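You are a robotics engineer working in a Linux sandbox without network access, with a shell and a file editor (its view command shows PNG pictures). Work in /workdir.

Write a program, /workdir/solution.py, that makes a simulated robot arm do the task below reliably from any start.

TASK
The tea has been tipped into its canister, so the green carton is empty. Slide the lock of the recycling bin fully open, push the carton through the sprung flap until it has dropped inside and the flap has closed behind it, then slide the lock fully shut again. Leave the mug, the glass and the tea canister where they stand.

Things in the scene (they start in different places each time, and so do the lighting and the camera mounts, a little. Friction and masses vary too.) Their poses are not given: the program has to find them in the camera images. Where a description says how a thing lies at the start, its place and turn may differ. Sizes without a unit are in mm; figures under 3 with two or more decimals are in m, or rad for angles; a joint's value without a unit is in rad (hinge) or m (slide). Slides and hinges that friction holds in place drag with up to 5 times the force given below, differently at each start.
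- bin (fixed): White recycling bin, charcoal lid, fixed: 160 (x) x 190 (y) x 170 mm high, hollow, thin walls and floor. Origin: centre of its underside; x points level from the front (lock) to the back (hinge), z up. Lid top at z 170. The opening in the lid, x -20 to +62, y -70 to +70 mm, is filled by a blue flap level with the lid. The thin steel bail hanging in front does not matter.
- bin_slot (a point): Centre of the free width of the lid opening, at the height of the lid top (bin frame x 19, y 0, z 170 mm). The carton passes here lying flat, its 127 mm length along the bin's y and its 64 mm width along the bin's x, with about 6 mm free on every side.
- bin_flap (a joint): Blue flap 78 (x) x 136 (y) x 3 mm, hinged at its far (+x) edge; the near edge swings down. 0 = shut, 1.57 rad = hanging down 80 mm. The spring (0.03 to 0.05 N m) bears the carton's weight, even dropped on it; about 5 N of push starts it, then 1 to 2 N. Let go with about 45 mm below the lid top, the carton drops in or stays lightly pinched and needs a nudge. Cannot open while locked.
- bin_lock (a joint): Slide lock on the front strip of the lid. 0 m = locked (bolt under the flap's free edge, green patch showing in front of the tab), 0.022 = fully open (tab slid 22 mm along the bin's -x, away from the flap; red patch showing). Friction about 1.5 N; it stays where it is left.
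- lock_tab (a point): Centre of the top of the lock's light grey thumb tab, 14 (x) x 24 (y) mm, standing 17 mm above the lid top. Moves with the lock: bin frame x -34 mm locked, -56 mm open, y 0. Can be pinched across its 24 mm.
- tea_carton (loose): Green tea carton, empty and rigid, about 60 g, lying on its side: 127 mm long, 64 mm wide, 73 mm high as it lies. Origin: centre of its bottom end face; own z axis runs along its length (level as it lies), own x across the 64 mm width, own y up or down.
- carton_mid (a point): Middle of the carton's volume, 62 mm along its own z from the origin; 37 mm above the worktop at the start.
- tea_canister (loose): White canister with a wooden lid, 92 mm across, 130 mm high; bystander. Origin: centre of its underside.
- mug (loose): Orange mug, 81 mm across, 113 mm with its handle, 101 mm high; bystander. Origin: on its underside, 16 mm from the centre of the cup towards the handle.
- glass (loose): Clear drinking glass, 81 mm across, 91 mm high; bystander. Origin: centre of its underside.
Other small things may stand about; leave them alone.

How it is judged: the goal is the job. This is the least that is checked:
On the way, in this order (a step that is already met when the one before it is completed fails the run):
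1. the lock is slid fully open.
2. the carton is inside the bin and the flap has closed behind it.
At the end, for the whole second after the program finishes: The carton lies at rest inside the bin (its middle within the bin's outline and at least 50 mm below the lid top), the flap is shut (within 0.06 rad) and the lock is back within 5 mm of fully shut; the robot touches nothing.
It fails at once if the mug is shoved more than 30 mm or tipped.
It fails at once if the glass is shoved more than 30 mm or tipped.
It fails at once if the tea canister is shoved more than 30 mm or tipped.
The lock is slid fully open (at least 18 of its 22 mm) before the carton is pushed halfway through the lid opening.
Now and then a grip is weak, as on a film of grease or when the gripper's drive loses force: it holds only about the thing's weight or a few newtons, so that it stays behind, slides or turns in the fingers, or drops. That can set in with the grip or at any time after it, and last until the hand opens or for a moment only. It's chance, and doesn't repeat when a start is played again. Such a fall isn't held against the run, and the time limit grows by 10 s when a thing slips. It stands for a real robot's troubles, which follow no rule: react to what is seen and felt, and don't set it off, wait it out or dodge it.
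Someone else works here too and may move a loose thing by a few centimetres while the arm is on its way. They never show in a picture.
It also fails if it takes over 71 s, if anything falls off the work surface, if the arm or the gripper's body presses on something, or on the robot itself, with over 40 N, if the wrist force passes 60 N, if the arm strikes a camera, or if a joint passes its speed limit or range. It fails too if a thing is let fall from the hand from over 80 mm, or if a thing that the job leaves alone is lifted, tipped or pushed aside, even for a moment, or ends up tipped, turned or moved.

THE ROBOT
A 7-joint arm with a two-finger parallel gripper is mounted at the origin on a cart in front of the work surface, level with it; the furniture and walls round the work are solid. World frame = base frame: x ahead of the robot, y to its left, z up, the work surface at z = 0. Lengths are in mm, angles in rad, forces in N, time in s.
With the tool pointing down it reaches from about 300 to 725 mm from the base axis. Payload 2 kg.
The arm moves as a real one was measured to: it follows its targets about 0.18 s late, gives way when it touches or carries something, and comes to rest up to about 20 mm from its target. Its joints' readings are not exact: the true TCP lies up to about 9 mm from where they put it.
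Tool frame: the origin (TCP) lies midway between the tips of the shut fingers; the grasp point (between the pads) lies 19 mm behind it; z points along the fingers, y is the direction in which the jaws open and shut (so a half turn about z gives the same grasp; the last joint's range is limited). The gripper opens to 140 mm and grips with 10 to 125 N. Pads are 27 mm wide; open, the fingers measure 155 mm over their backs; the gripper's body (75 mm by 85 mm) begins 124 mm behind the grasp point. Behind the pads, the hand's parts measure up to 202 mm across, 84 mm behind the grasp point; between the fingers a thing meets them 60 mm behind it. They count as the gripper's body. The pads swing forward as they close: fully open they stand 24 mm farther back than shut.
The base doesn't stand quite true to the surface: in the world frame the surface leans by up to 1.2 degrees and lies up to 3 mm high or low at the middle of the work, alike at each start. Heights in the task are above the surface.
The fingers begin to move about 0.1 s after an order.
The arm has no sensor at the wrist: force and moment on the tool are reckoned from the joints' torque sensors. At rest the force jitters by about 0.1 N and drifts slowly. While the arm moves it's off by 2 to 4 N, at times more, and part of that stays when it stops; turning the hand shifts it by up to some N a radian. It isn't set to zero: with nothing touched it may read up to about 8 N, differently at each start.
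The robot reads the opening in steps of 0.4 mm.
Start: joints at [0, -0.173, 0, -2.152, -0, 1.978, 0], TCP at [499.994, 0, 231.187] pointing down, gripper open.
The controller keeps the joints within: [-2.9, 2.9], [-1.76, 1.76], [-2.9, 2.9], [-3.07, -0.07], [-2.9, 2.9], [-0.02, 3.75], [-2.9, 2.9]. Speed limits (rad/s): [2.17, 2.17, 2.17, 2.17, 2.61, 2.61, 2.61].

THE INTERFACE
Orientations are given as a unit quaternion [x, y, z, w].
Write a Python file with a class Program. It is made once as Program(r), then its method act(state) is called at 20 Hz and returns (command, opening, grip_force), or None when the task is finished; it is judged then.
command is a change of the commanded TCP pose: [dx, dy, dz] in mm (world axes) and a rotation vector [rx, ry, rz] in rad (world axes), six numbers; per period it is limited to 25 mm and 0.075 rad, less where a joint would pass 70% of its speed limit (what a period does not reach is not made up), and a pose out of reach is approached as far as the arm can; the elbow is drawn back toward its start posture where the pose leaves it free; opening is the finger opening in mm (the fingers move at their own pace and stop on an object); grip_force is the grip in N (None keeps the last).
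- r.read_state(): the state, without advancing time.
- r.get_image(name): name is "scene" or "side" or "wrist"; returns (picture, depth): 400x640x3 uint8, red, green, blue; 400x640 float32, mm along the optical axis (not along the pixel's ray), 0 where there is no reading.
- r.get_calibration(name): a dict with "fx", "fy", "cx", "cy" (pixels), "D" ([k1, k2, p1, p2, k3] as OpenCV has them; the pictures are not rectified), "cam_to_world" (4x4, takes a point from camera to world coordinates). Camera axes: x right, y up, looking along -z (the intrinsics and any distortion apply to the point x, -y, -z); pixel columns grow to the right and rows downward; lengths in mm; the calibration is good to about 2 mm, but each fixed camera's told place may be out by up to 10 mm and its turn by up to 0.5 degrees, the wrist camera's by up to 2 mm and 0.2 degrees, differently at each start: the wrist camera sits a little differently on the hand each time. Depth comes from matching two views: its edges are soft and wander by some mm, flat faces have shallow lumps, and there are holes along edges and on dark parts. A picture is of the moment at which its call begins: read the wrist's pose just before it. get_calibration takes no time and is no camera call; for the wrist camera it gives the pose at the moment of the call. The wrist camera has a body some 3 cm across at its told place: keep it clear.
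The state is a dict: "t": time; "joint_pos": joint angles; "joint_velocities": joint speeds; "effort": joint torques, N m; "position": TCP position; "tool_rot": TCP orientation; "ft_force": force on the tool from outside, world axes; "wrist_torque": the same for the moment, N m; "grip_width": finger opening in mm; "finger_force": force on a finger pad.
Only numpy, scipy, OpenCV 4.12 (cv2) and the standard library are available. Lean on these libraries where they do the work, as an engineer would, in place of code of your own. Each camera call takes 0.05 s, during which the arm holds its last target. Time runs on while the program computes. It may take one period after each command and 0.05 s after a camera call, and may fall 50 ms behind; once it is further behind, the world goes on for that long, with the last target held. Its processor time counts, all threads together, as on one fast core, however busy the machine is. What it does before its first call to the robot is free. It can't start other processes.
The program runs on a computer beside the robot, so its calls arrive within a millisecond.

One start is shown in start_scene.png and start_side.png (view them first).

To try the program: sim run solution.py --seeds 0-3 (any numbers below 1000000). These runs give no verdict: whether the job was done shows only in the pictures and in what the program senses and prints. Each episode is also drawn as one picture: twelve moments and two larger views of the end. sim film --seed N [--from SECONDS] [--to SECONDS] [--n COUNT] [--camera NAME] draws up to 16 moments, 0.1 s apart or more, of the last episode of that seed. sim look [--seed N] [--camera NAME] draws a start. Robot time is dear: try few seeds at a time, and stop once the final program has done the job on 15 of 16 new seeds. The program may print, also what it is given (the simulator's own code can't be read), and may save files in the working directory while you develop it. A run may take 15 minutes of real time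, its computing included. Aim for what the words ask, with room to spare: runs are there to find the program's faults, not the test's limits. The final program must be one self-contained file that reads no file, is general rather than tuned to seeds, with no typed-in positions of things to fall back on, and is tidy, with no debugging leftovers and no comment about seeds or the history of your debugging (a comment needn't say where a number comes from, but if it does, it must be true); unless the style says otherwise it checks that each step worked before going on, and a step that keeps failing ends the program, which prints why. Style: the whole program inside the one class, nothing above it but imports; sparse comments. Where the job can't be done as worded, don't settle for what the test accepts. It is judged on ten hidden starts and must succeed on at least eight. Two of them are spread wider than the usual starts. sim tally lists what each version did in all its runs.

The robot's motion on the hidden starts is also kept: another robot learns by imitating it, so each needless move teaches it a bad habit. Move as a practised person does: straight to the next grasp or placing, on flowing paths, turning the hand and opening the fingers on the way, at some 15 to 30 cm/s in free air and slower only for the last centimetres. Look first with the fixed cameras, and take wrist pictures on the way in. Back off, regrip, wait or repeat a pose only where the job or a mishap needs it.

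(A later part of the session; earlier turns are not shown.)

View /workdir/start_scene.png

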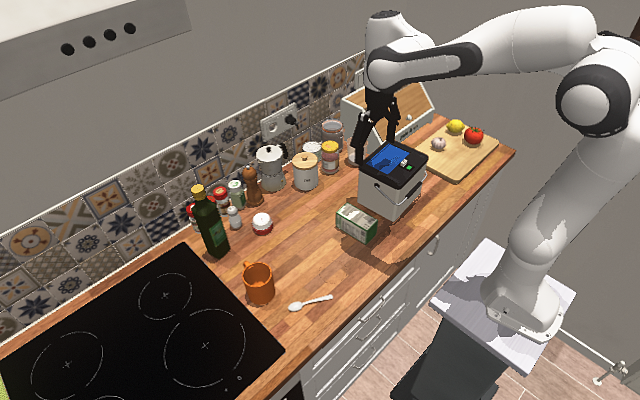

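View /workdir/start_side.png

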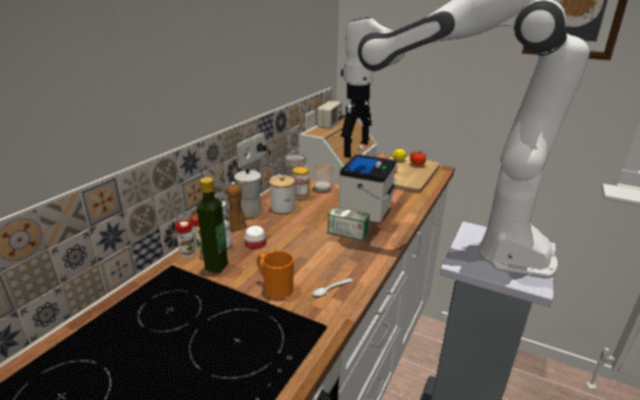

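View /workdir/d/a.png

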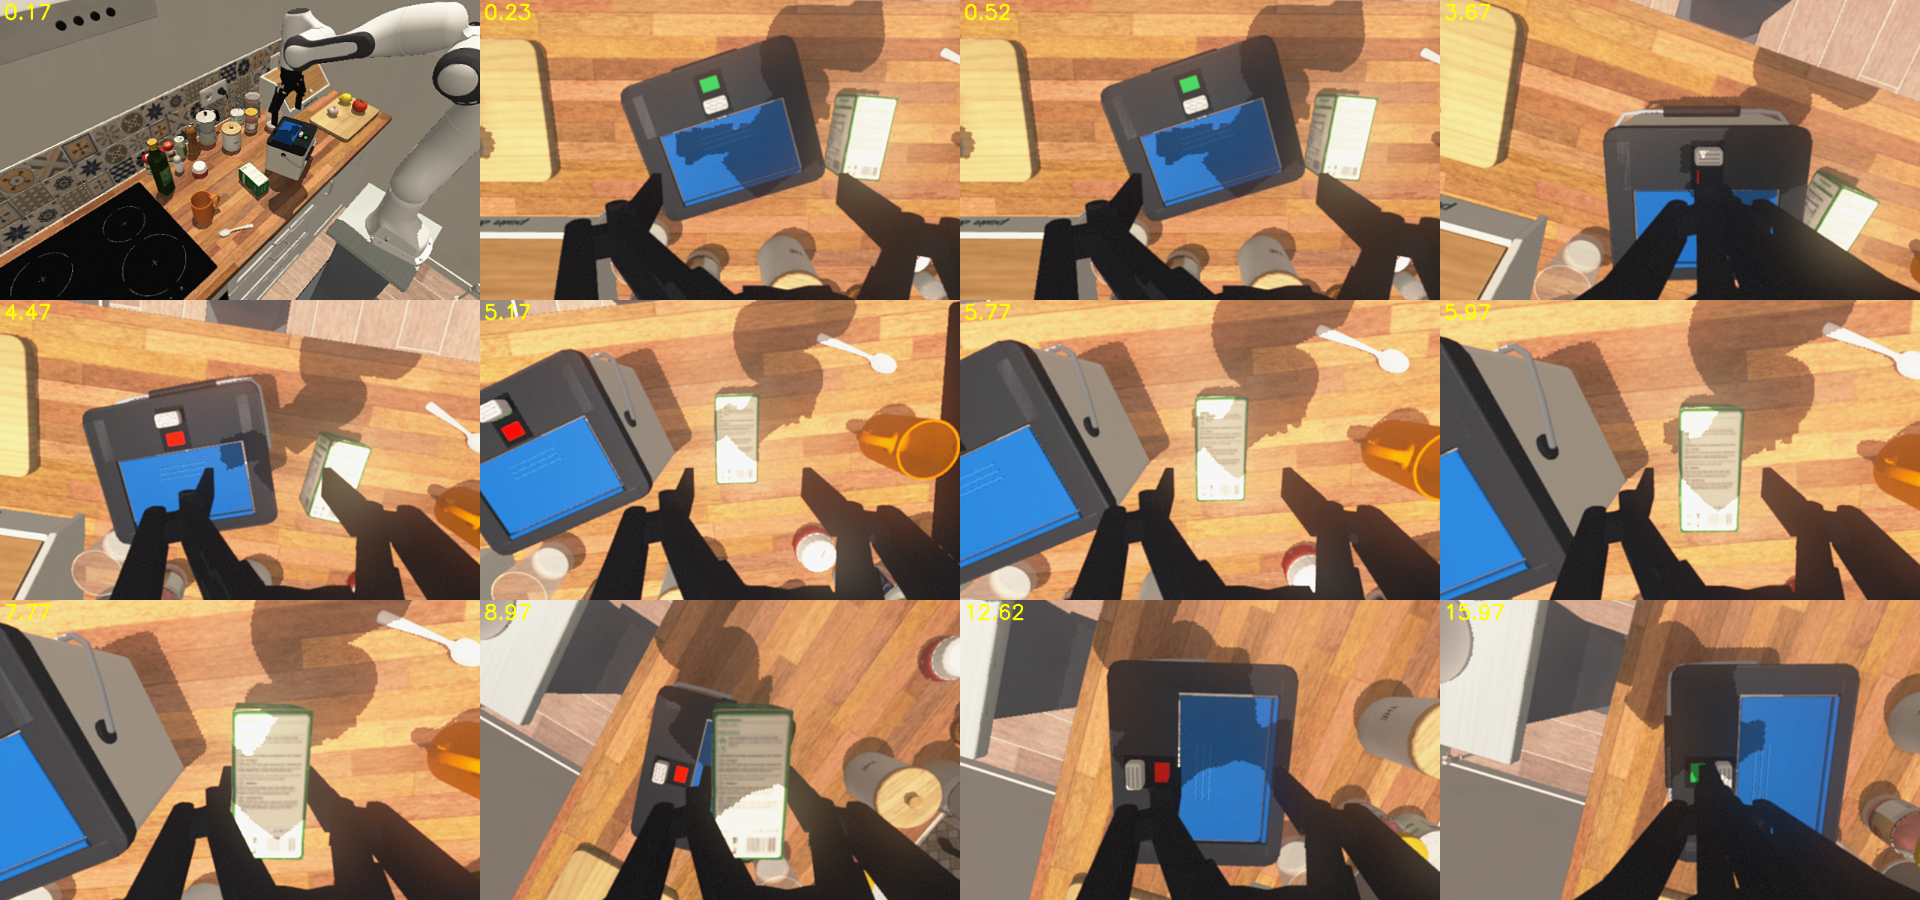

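```bash
cd /workdir; cat > ident2.py <<'E'
import numpy as np, pickle
from scipy.spatial.transform import Rotation as R
class Program:
    def __init__(s,r):
        s.r=r; s.g=s.run(); s.log=[]
        st=r.read_state(); s.p=np.r_[st['position'],0,0,0]
    def run(s):
        g=np.random.default_rng(1)
        for i in range(22):
            if i==0: t=s.p+[0,0,60,0,0,0]
            elif i%3==1: t=np.r_[g.uniform(430,570),g.uniform(-150,220),g.uniform(270,380),np.clip(s.p[3]+g.uniform(-1.3,1.3),-1.6,1.6),0,0]
            elif i%3==2: t=s.p+np.r_[g.normal(0,8,3),g.normal(0,.03,3)]
            else: t=s.p.copy(); t[2]=270 if s.p[2]>325 else 370
            d=t-s.p; n=int(np.ceil(20*max(.3,1.57*np.linalg.norm(d[:3])/300,1.57*(abs(d[3])+abs(d[1])/480)/1.4))); p0=s.p.copy()
            for k in range(1,n+1+(10 if i%2 else 4)):
                p=p0+d*(1-np.cos(np.pi*min(k/n,1)))/2
                c=np.r_[p[:3]-s.p[:3],(R.from_euler('ZYX',p[3:])*R.from_euler('ZYX',s.p[3:]).inv()).as_rotvec()]; s.p=p
                yield c,60,40
    def act(s,st):
        c=next(s.g,None)
        s.log.append((st,None if c is None else c[0]))
        if c is None: pickle.dump(s.log,open('/workdir/d/id2.pkl','wb'))
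        return c
E
sim run ident2.py --seeds 3; which gcc g++ cc; python3 -c "import numba"
cat > kin.py <<'E'
import numpy as np
from scipy.spatial.transform import Rotation as R
A=[0,0,0,.0825,-.0825,0,.088];D=[.333,0,.316,0,.384,0,0];AL=np.array([0,-1,1,1,-1,1,1])*np.pi/2
def frames(q):
    T=np.eye(4);F=[]
    for a,d,al,t in zip(A,D,AL,q):
        c,s,ca,sa=np.cos(t),np.sin(t),np.cos(al),np.sin(al)
        T=T@np.array([[c,-s,0,a],[s*ca,c*ca,-sa,-d*sa],[s*sa,c*sa,ca,d*ca],[0,0,0,1]]);F.append(T)
    return F
def jac(F,p): return np.array([np.r_[np.cross(T[:3,2],p-T[:3,3]),T[:3,2]] for T in F]).T
if __name__=='__main__':
    import pickle
    np.set_printoptions(precision=4,suppress=True,linewidth=200)
    L=pickle.load(open('d/id2.pkl','rb'))
    for st,c in L[::60]:
        T=frames(st['joint_pos'])[-1]
        print(st['t'],np.linalg.inv(T)@np.r_[st['position']/1e3,1],R.from_matrix(T[:3,:3].T@R.from_quat(st['tool_rot']).as_matrix()).as_rotvec(),st['joint_pos'])
E
python3 kin.py
```

```text
seed 3: ran (21.75 s)
  peaks (forces smoothed over 0.04 s; joint_speed as a share of its limit): {'wrist_N': 2.38, 'joint_speed': 0.47}
seed 3 drawn, picture: /workdir/pics/film_27_3.png
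1 run
0.0 [ 0.     -0.      0.3509  1.    ] [ 0. -0. -0.] [ 0.     -0.1708 -0.     -2.1516  0.      1.9785  0.    ]
3.0 [ 0.     -0.      0.3509  1.    ] [ 0.  0. -0.] [ 0.2738 -0.0831  0.1064 -1.9262  0.0003  1.8544 -0.7716]
6.0 [ 0.     -0.      0.3509  1.    ] [ 0.  0. -0.] [ 0.1938 -0.0696 -0.101  -1.8442  0.0018  1.7533 -1.4888]
9.0 [0.     0.     0.3509 1.    ] [-0.  0. -0.] [-0.0009 -0.1249 -0.105  -1.7556 -0.0063  1.6332 -1.6783]
12.0 [ 0.     -0.      0.3509  1.    ] [ 0.  0. -0.] [ 0.1122 -0.2849  0.0615 -2.1626  0.0152  1.8531 -1.3971]
15.0 [ 0.     -0.      0.3509  1.    ] [ 0.  0. -0.] [ 0.0466  0.0063 -0.0699 -1.608   0.0018  1.5841 -1.1903]
18.0 [ 0.     -0.      0.3509  1.    ] [ 0.  0. -0.] [-0.0267 -0.1899  0.0132 -1.9799  0.0105  1.7957 -1.1776]
which: no gcc in (/usr/local/sbin:/usr/local/bin:/usr/sbin:/usr/bin:/sbin:/bin)
which: no g++ in (/usr/local/sbin:/usr/local/bin:/usr/sbin:/usr/bin:/sbin:/bin)
which: no cc in (/usr/local/sbin:/usr/local/bin:/usr/sbin:/usr/bin:/sbin:/bin)
Traceback (most recent call last):
  File "<string>", line 1, in <module>
    import numba
ModuleNotFoundError: No module named 'numba'
```

```bash
cd /workdir; cat > model.py <<'E'
import numpy as np,pickle
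from kin import *
MS=[4.97,.647,3.229,3.588,1.226,1.667,.736,1.3]
CM=[[.0039,.0021,-.05],[-.003,-.029,.0035],[.0275,.039,-.0665],[-.053,.104,.027],[-.012,.041,-.038],[.06,-.014,-.0105],[.0105,-.004,.0616],[0,0,.18]]
IN=[[.7,.7,.009],[.008,.028,.026],[.037,.036,.011],[.026,.02,.028],[.036,.029,.009],[.002,.004,.005],[.012,.01,.005],[.005,.004,.002]]
def tcp(F): return (F[-1]@[0,0,.3509,1])[:3]
def dyn(q):
    F=frames(q);M=np.zeros((7,7));Z=np.array([T[:3,2] for T in F]);O=np.array([T[:3,3] for T in F])
    for i in range(8):
        T=F[min(i,6)];m=(np.arange(7)<=i)[:,None];Jv=np.cross(Z,(T@np.r_[CM[i],1])[:3]-O)*m;Jw=(Z*m)@T[:3,:3]
        M+=MS[i]*Jv@Jv.T+Jw@np.diag(IN[i])@Jw.T
    return M,np.c_[np.cross(Z,F[-1][:3,3]+.107*Z[-1]-O),Z].T
Q0=np.array([0,-.173,0,-2.152,0,1.978,0])
def ikstep(q,c,g=.1):
    F=frames(q);p=tcp(F)+c[:3]/1e3;Rt=R.from_rotvec(c[3:]).as_matrix()@F[-1][:3,:3]
    for i in range(3):
        J=jac(F,tcp(F));Ji=np.linalg.pinv(J)
        q=q+Ji@np.r_[p-tcp(F),R.from_matrix(Rt@F[-1][:3,:3].T).as_rotvec()]+(i==0)*g*(np.eye(7)-Ji@J)@(Q0-q);F=frames(q)
    return q
P0=np.log(np.r_[40,30,50,25,35,25,10, 4,6,5,5,3,2,1, 400,15,37,2, .8,.8,.8,.8,.4,.4,.3, .15,.08, 400, .03])
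def step(P,q,v,f,qa,qb,M,J,n=10):
    # P: batch of parameters; qa, qb: last and new target
    Kx=np.c_[P[:,[14]*3],P[:,[15]*3]];Dx=np.c_[P[:,[16]*3],P[:,[17]*3]];I=np.eye(7)
    K=np.einsum('ai,ba,aj->bij',J,Kx,J)+P[:,:7,None]*I;Dm=np.einsum('ai,ba,aj->bij',J,Dx,J)+P[:,7:14,None]*I
    h=.05/n;Mm=M+P[:,[25]*4+[26]*3][:,:,None]*I;Ai=np.linalg.inv(Mm+h*Dm);Fc=P[:,18:25]
    mv=lambda A,x:(A@x[...,None])[...,0]
    for k in range(n):
        u=np.clip(((k+.5)*h-P[:,[28]])/.05+.5,0,1);qd=qa+(qb-qa)*u
        f=np.clip(f+P[:,[27]]*Fc*v*h,-Fc,Fc)
        v=mv(Ai,mv(Mm,v)+h*(mv(K,qd-q)-f+EXT[0]));q=q+h*v
    return q,v,f
EXT=[0]
if __name__=='__main__':
    from scipy.optimize import least_squares
    np.set_printoptions(precision=3,suppress=True,linewidth=200)
    L=pickle.load(open('d/id2.pkl','rb'));Q=np.array([s['joint_pos'] for s,c in L]);DY=[dyn(q) for q in Q]
    JT=np.array([jac(frames(q),tcp(frames(q))) for q in Q])*np.array([1e3]*3+[150]*3)[:,None]
    qc=[Q[0]]
    for s,c in L[:-1]: qc.append(ikstep(qc[-1],c))
    def res(X):
        P=np.exp(X);q=np.tile(Q[0],(len(P),1));v=q*0;f=q*0;o=[]
        for i in range(len(L)-1):
            q,v,f=step(P,q,v,f,qc[i],qc[i+1],*DY[i]);o.append((q-Q[i+1])@JT[i+1].T)
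        return np.c_[np.array(o).transpose(1,0,2).reshape(len(P),-1),2*(X-P0)]
    def J(x): r=res(np.vstack([x,x+.01*np.eye(len(x))]));return ((r[1:]-r[0])/.01).T
    print(res(P0[None])[0][:-29].reshape(-1,6).std(0))
    o=least_squares(lambda x:res(x[None])[0],P0,J,max_nfev=25)
    print(np.exp(o.x),o.fun[:-29].reshape(-1,6).std(0));np.save('d/P.npy',np.exp(o.x))
E
time OMP_NUM_THREADS=1 python3 model.py
```

```text
[4.846 7.303 5.877 1.326 1.618 3.609]
[  14.563   17.944   26.256    4.946  113.884   23.757   10.13     7.205    4.917    2.537    2.536   16.01     2.953    1.233  260.17    15.666   32.634    2.968    0.405    0.652    0.443    0.098
    0.904    0.839    0.428    0.05     0.101 1599.963    0.075] [1.096 1.55  1.354 1.1   0.737 0.762]

real	0m14.869s
user	0m13.615s
sys	0m0.262s
```

```bash
cd /workdir; python3 - <<'E'
s=open('model.py').read()
s=s.replace("def step(P,q,v,f,qa,qb,M,J,n=10):","def step(P,q,v,f,qs,M,J,n=10):")
s=s.replace("u=np.clip(((k+.5)*h-P[:,[28]])/.05+.5,0,1);qd=qa+(qb-qa)*u","qd=qs[0]+sum((qs[j+1]-qs[j])*np.clip(((k+.5)*h+.05*(2-j)-P[:,[28]])/.05+.5,0,1) for j in range(3))")
s=s.replace("qc=[Q[0]]","qc=[Q[0]]*3").replace("qc[i],qc[i+1],*DY","qc[i:i+4],*DY").replace("400, .03]","400, .06]")
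open('model.py','w').write(s)
E
OMP_NUM_THREADS=1 python3 model.py
cat > tune.py <<'E'
from model import *
from scipy.optimize import least_squares
np.set_printoptions(precision=3,suppress=True,linewidth=200)
P=np.load('d/P.npy')
# task-like reference: (start, duration, goal)
S=[(0,1.2,[520,150,202,.3]),(1.1,.45,[520,150,178,.3]),(1.6,.9,[490,140,178,.3]),(2.7,.4,[494,141,215,.3]),(3,1.6,[480,-120,215,1.2]),(4.2,1.,[480,-120,50,1.2]),(5.8,1.1,[480,-120,250,1.2]),(6.4,1.5,[540,160,250,1.85]),(7.6,.5,[540,160,228,1.85]),(8.3,.9,[540,160,172,1.85]),(9.6,.4,[540,160,205,1.85]),(9.9,.6,[450,130,205,1.85]),(10.4,.45,[450,130,178,1.85]),(10.9,.9,[480,140,178,1.85])]
N=250;t=np.arange(N)*.05;ref=np.tile([500.,0,231,0,0,0],(N,1));g=ref[0,:4].copy()
for a,T,b in S: ref[:,:4]+=np.outer((1-np.cos(np.pi*np.clip((t-a)/T,0,1)))/2,b-g);g=np.array(b,float)
ref=ref[:,[0,1,2,5,4,3]]/[1e3,1e3,1e3,1,1,1]
qr=[Q0]
for i in range(1,N): qr.append(ikstep(qr[-1],(ref[i]-ref[i-1])*[1e3,1e3,1e3,1,1,1]))
JT=[jac(frames(q),tcp(frames(q))) for q in qr];JI=[np.linalg.pinv(j) for j in JT];DY=[dyn(q) for q in qr]
VAR=np.tile(P,(3,1));VAR[1,18:25]*=1.5;VAR[2,18:25]*=.7;VAR[2,28]+=.02;VAR[2,25:27]*=2
DL=4;W=np.array([1e3,1e3,1e3,100,100,100])
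def sim(X,full=False):
    B=len(X);G=np.repeat(X,3,0);PP=np.tile(VAR,(B,1));g=lambda i:np.c_[G[:,[2*i]*3],G[:,[2*i+1]*3]]
    q=np.tile(Q0,(3*B,1));v=q*0;f=q*0;qs=[q]*4;I=np.zeros((3*B,6));e0=I;o=[];u0=u1=I
    r=lambda k:ref[max(k,0)]
    for k in range(N):
        j=max(k-DL,0);e=(qr[j]-q)@JT[j].T
        I=I+g(1)*e
        u=g(0)*e+I+g(2)*(e-e0)+g(3)*(r(k)-r(k-1))+g(4)*(r(k)-2*r(k-1)+r(k-2));e0=e
        qs=qs[1:]+[qr[k]+u@JI[k].T];q,v,f=step(PP,q,v,f,qs,*DY[j],n=8)
        o.append(np.c_[e*W,LAM*(u-2*u0+u1)*W]);u1=u0;u0=u
    o=np.array(o).transpose(1,0,2)
    return o if full else o.reshape(B,-1)
def rep(x):
    o=sim(np.array([x],float),1);print(np.array(x),'\n rms',np.sqrt((o[...,:6]**2).mean(1)).ravel().round(1),'\n max',abs(o[...,:6]).max((0,1)).round(1),'rough',(o[...,6:]/LAM).std((0,1)).round(2))
LAM=1
if __name__=='__main__':
  rep([0]*10);rep([0,0,.14,.14]+[0]*6)
  for LAM in (1,2.5):
    def J(x): r=sim(np.vstack([x,x+.02*np.eye(len(x))]));return ((r[1:]-r[0])/.02).T
    o=least_squares(lambda x:sim(x[None])[0],[.3,.3,.05,.05,.5,.5,0,0,0,0],J,max_nfev=20);rep(o.x)
E
time OMP_NUM_THREADS=1 python3 tune.py
```

```text
[3.745 4.729 3.482 1.304 1.562 2.185]
[  8.154  23.144  10.647  14.765   1.478  29.212   2.697  10.275   5.37    0.875   5.189   0.518   2.476   0.497 430.893  29.151  36.463   3.313   0.468   1.212   0.727   0.099   0.438   1.087
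   0.469   0.049   0.016 516.244   0.103] [0.854 1.072 1.2   0.566 0.673 0.466]
[0 0 0 0 0 0 0 0 0 0] 
 rms [ 7.8  5.8  6.2  1.5  1.2  2.2 10.   7.4  7.5  2.   1.7  2.8  7.1  6.7  7.2  1.   0.9  2.5] 
 max [33.4 17.2 23.9  4.2  3.6  6.9] rough [0. 0. 0. 0. 0. 0.]
[0.   0.   0.14 0.14 0.   0.   0.   0.   0.   0.  ] 
 rms [ 8.5  4.4  6.4  1.1  1.   1.2 10.1  5.2  7.2  1.5  1.3  1.2  9.4  6.3  8.   1.   0.9  1.6] 
 max [32.2 14.6 25.5  4.5  3.8  4.4] rough [0.25 0.14 0.25 0.03 0.03 0.03]
[1.108 1.049 0.053 0.089 0.715 1.093 1.498 1.235 1.74  4.612] 
 rms [3.1 2.1 2.  0.7 0.7 0.6 4.4 2.5 2.6 0.9 0.9 0.6 2.9 1.5 2.1 0.6 0.6 0.6] 
 max [12.   7.1  8.7  2.7  2.6  2. ] rough [1.13 0.63 1.26 0.1  0.29 0.29]
[0.846 1.178 0.006 0.083 0.279 0.338 1.308 0.792 0.46  1.585] 
 rms [3.4 2.  2.1 0.7 0.7 0.5 4.8 2.7 2.7 0.9 0.9 0.5 3.2 1.7 2.8 0.6 0.7 0.5] 
 max [13.4  6.1  8.7  2.8  2.8  1.7] rough [0.64 0.39 0.75 0.1  0.2  0.13]

real	0m14.692s
user	0m14.398s
sys	0m0.068s
```

```bash
cd /workdir; python3 - <<'E'
s=open('tune.py').read()
s=s.replace("e0=I;o=[]","b=q*0;bc=I;e0=I;o=[]")
s=s.replace("qs=qs[1:]+[qr[k]+u@JI[k].T]","""b=np.clip(b+(qr[k]-qr[max(k-1,0)])*1.5,-BK,BK);bc=np.clip(bc+r(k)-r(k-1),-BC,BC)
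        if MODE==1: u=u+G[:,[10]]*(b@JT[k].T)
        if MODE==2: u=u+G[:,[10]]*bc
        qs=qs[1:]+[qr[k]+u@JI[k].T]""")
s=s.replace("LAM=1\n","""LAM=2
J=DY[40][1];K=J.T@np.diag(P[[14]*3+[15]*3])@J+np.diag(P[:7]);BK=P[18:25]/np.diag(K);print(BK);BC=np.array([.004]*3+[.015]*3)
""")
s=s.replace("  rep([0]*10);rep([0,0,.14,.14]+[0]*6)\n  for LAM in (1,2.5):","  for MODE,DL in ((0,5),(1,4),(2,4),(1,5),(2,5)):").replace("0,0,0,0],J","0,0,0,0,.5],J")
open('tune2.py','w').write(s)
E
OMP_NUM_THREADS=1 python3 tune2.py
```

```text
[0.003 0.007 0.004 0.001 0.014 0.016 0.015]
[ 0.951  1.22   0.006  0.071  0.202 -0.065  0.501 -0.151 -0.156  2.14   0.5  ] 
 rms [3.2 2.3 2.1 0.7 0.7 0.6 4.5 2.8 2.7 0.9 0.9 0.6 3.  1.9 2.4 0.6 0.6 0.6] 
 max [11.9  6.5  9.3  2.8  2.9  2.1] rough [0.55 0.32 0.57 0.09 0.18 0.13]
[0.949 1.112 0.007 0.003 0.352 0.521 1.283 1.48  0.943 2.492 0.325] 
 rms [3.1 2.  1.8 0.7 0.5 0.5 4.4 2.1 2.5 1.  0.8 0.6 3.1 1.7 2.5 0.5 0.5 0.3] 
 max [14.   5.7  8.   2.3  1.8  1.6] rough [0.73 0.46 0.92 0.08 0.18 0.18]
[0.98  0.914 0.006 0.086 0.359 0.884 1.214 1.149 0.893 1.502 0.287] 
 rms [3.2 2.1 1.7 0.8 0.7 0.5 4.6 2.7 2.4 1.  1.  0.4 2.9 1.6 2.5 0.6 0.7 0.4] 
 max [11.6  6.1  8.1  2.6  2.6  1.6] rough [0.8  0.44 0.95 0.08 0.2  0.13]
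[ 0.963  1.109  0.008  0.     0.267  0.056  0.479  0.676 -0.101  0.861  0.24 ] 
 rms [3.1 2.4 2.  0.7 0.6 0.6 4.4 2.5 2.6 1.1 0.8 0.7 2.9 1.9 2.3 0.6 0.5 0.4] 
 max [13.8  6.4  9.1  2.8  2.   1.6] rough [0.56 0.31 0.6  0.07 0.15 0.1 ]
[ 0.998  0.847  0.008  0.069  0.264  0.627  0.392  0.105 -0.155 -0.355  0.314] 
 rms [3.1 2.5 1.9 0.8 0.8 0.4 4.5 2.9 2.5 1.  1.  0.4 2.8 1.9 2.3 0.7 0.6 0.4] 
 max [11.4  7.3  8.9  2.6  2.7  1.4] rough [0.61 0.31 0.67 0.07 0.15 0.06]
```

```bash
cd /workdir; cat > t3.py <<'E'
import tune
from tune import *
np.set_printoptions(precision=1)
o=sim(np.array([[.9,1.1,.03,.08,.4,.4,1.3,.8,.5,1.5]]),1)
for k in range(0,N,3): print('%.2f'%t[k],(ref[max(k-4,0)]*1e3)[:3],o[0,k,:6])
E
OMP_NUM_THREADS=1 python3 t3.py
```

```text
0.00 [500.   0. 231.] [0. 0. 0. 0. 0. 0.]
0.15 [500.   0. 231.] [-0. -0.  0. -0.  0. -0.]
0.30 [500.3   2.6 230.5] [ 0.3  0.  -0.1  0.  -0.  -0.1]
0.45 [502.1  15.5 228. ] [ 2.6  1.5 -1.3  0.2 -0.2  0.2]
0.60 [505.   37.5 223.8] [ 5.3  0.1 -2.9  0.7 -0.4  0. ]
0.75 [508.7  65.2 218.4] [ 5.  -2.4 -1.9  0.7 -0.   0. ]
0.90 [512.6  94.4 212.7] [ 4.8 -0.2  0.2  0.7 -0.3  0.8]
1.05 [516.1 120.7 207.7] [ 3.7  1.4 -0.1  0.5 -0.3  1. ]
1.20 [518.7 140.  203.9] [ 3.2  0.2 -1.5  0.3 -0.1  0.7]
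1.35 [519.9 149.4 201.4] [ 3.   0.4 -1.   0.1 -0.2  0.8]
1.50 [520.  150.  192.1] [ 1.4  0.8 -1.3 -0.1 -0.1  0.2]
1.65 [520.  150.  180.8] [ 2.1  0.7 -0.7 -0.1 -0.6  0.1]
1.80 [520. 150. 178.] [ 2.3  0.2  0.9 -0.2 -0.6  0. ]
1.95 [518.  149.3 178. ] [-0.2 -0.2 -0.6 -0.2 -0.3  0.1]
2.10 [512.5 147.5 178. ] [-3.2 -1.   0.8 -0.  -0.5  0.1]
2.25 [505. 145. 178.] [-3.4 -0.6  2.7  0.4 -0.8  0.2]
2.40 [497.5 142.5 178. ] [-2.6  0.4  0.9  0.7 -0.3  0.2]
2.55 [492.  140.7 178. ] [-1.1  1.5 -1.5  1.   0.1  0.1]
2.70 [490. 140. 178.] [-0.4  2.2 -0.3  1.   0.1  0.1]
2.85 [490. 140. 178.] [-0.3  2.4  1.2  0.8 -0.   0.1]
3.00 [490.6 140.1 183.4] [-3.5  1.6  0.4  0.5  0.9  0.1]
3.15 [492.8 140.7 203.6] [-6.1  0.3  3.8  0.2  1.7  0.1]
3.30 [493.9 138.5 215. ] [-3.9  0.8  0.1  0.2  1.2 -0.7]
3.45 [493.2 125.6 215. ] [-5.5  1.2 -1.5  0.1  1.1 -0.3]
3.60 [491.9 102.8 215. ] [-4.7  2.9  4.1 -0.  -0.2  0.2]
3.75 [490.3  72.  215. ] [-4.9  3.1  4.  -0.7 -0.4  0.2]
3.90 [488.4  36.  215. ] [-4.5  2.  -1.  -1.1  0.5  0.5]
4.05 [486.3  -2.3 215. ] [-1.5  2.5 -0.9 -0.6  0.4  0.6]
4.20 [484.3 -39.4 215. ] [ 0.2  2.4  2.5 -0.6 -0.2  0.7]
4.35 [482.6 -72.3 215. ] [ 0.4  1.8  0.7 -0.7  0.3  0.7]
4.50 [481.2 -98.  211. ] [ 2.1 -0.6 -1.6 -0.7  0.2  0.7]
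4.65 [ 480.3 -114.4  190.8] [ 4.5 -4.  -3.9 -0.7 -0.3  0.5]
4.80 [ 480. -120.  158.] [ 1.8 -2.6 -0.3  0.1  0.1  0.1]
4.95 [ 480.  -120.   119.6] [ 4.9 -0.4  4.2  1.  -1.2 -0.8]
5.10 [ 480. -120.   84.] [ 4.7  0.8  2.1  1.2 -1.1 -0.3]
5.25 [ 480. -120.   59.] [ 4.3  1.6 -1.5  0.9 -0.7 -0.3]
5.40 [ 480. -120.   50.] [ 4.8  1.8 -1.1  0.8 -1.2 -0.3]
5.55 [ 480. -120.   50.] [ 1.8 -0.1 -1.6  0.6 -0.5 -0.3]
5.70 [ 480. -120.   50.] [ 0.8  0.2 -2.2  0.6 -0.3 -0.2]
5.85 [ 480. -120.   50.] [ 2.5  1.3 -1.2  0.5 -0.5 -0.1]
6.00 [ 480. -120.   50.] [ 2.2  1.1 -1.6  0.4 -0.5 -0.2]
6.15 [ 480. -120.   59.] [-3.4  0.9  1.2  0.4  0.6 -0.3]
6.30 [ 480.  -120.    84.5] [-5.1  0.7  6.  -0.4  0.3 -0.1]
6.45 [ 480.  -120.   121.8] [-4.7 -0.9 -0.3 -1.5  0.3 -0.1]
6.60 [ 480.  -120.   164.2] [-4.9 -3.6 -8.1 -1.9  2.1 -0.9]
6.75 [ 481.5 -113.1  204.1] [ 0.9 -4.2 -5.2 -1.6  1.4 -1.6]
6.90 [485.7 -93.3 234.1] [-1.2 -3.5  0.8 -1.2  1.  -1.2]
7.05 [492.4 -62.3 249. ] [-3.8 -4.3  0.3 -0.3  1.2 -0.7]
7.20 [500.7 -23.3 250. ] [ 0.6 -4.5 -2.5  0.5  1.   0.2]
7.35 [510.  20. 250.] [ 4.  -3.2  0.3  0.6  0.6  0.9]
7.50 [519.3  63.3 250. ] [ 2.9 -2.4  2.3  0.1  0.5  0.6]
7.65 [527.6 102.3 250. ] [ 0.  -2.4  1.4 -0.   0.9  0.8]
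7.80 [534.3 133.3 250. ] [ 1.4 -2.9  0.9 -0.3  0.5  0.8]
7.95 [538.5 153.1 245.5] [ 1.6 -1.3  0.9 -0.5  0.1  0.7]
8.10 [540.  160.  235.6] [ 3.   1.   0.4 -0.2 -1.3  0.5]
8.25 [540.  160.  228.5] [ 2.5  0.1 -0.4 -0.3 -1.6 -0.1]
8.40 [540. 160. 228.] [ 1.  -0.5 -0.8 -0.5 -0.8 -0.1]
8.55 [540.  160.  227.6] [ 1.1 -0.2 -0.2 -0.4 -0.9 -0.1]
8.70 [540.  160.  221.4] [ 1.3 -0.4 -1.  -0.5 -0.7 -0.1]
8.85 [540.  160.  209.6] [ 2.1 -0.4 -1.3 -0.5 -0.5 -0.1]
9.00 [540.  160.  195.1] [ 3.2  0.4 -0.4 -0.4 -0.7 -0.2]
9.15 [540. 160. 182.] [ 2.5  0.4  0.5 -0.4 -0.7 -0.3]
9.30 [540.  160.  173.7] [ 2.2  0.3 -0.1 -0.4 -0.7 -0.4]
9.45 [540. 160. 172.] [ 2.2  0.3 -1.4 -0.4 -0.6 -0.4]
9.60 [540. 160. 172.] [ 1.3 -0.3 -1.7 -0.5 -0.4 -0.4]
9.75 [540. 160. 172.] [ 2.  -0.  -1.1 -0.4 -0.5 -0.4]
9.90 [540.  160.  176.8] [-0.5 -0.6 -0.4 -0.5  0.1 -0.4]
10.05 [540.  160.  194.8] [-6.3 -2.4  4.1 -0.8  1.3 -0.4]
10.20 [534. 158. 205.] [-5.2 -1.3  2.2 -0.3  0.5 -0.3]
10.35 [506.6 148.9 205. ] [-10.8  -1.8  -0.6   0.7   0.1  -0.1]
10.50 [472.5 137.5 205. ] [-8.2  0.7  1.3  2.3 -1.   0.2]
10.65 [451.5 130.5 204.2] [-0.7  3.2 -0.4  2.2 -0.3  0.7]
10.80 [450.  130.  193.8] [ 3.8  4.4 -4.9  0.5  1.1  0.4]
10.95 [450.  130.  181.2] [ 4.9  4.9 -1.2  0.6 -0.3  0.3]
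11.10 [450. 130. 178.] [ 1.8  1.2  3.6  0.5 -0.7 -0.2]
11.25 [452.  130.7 178. ] [-0.1  0.2 -0.6  0.   0.3 -0.2]
11.40 [457.5 132.5 178. ] [ 0.7  1.7 -3.1 -0.5  0.7  0. ]
11.55 [465. 135. 178.] [ 4.4  1.3 -1.3 -0.6  0.3 -0.2]
11.70 [472.5 137.5 178. ] [ 3.9 -1.3  0.1 -0.7  0.1 -0.7]
11.85 [478.  139.3 178. ] [ 0.6 -1.7 -0.1 -0.9  0.2 -0.6]
12.00 [480. 140. 178.] [-0.4 -1.2  0.1 -1.   0.2 -0.4]
12.15 [480. 140. 178.] [ 0.4 -2.   0.2 -0.9  0.2 -0.6]
12.30 [480. 140. 178.] [ 0.1 -2.   0.2 -0.9  0.2 -0.6]
12.45 [480. 140. 178.] [ 0.  -1.6  0.  -0.9  0.2 -0.5]
```

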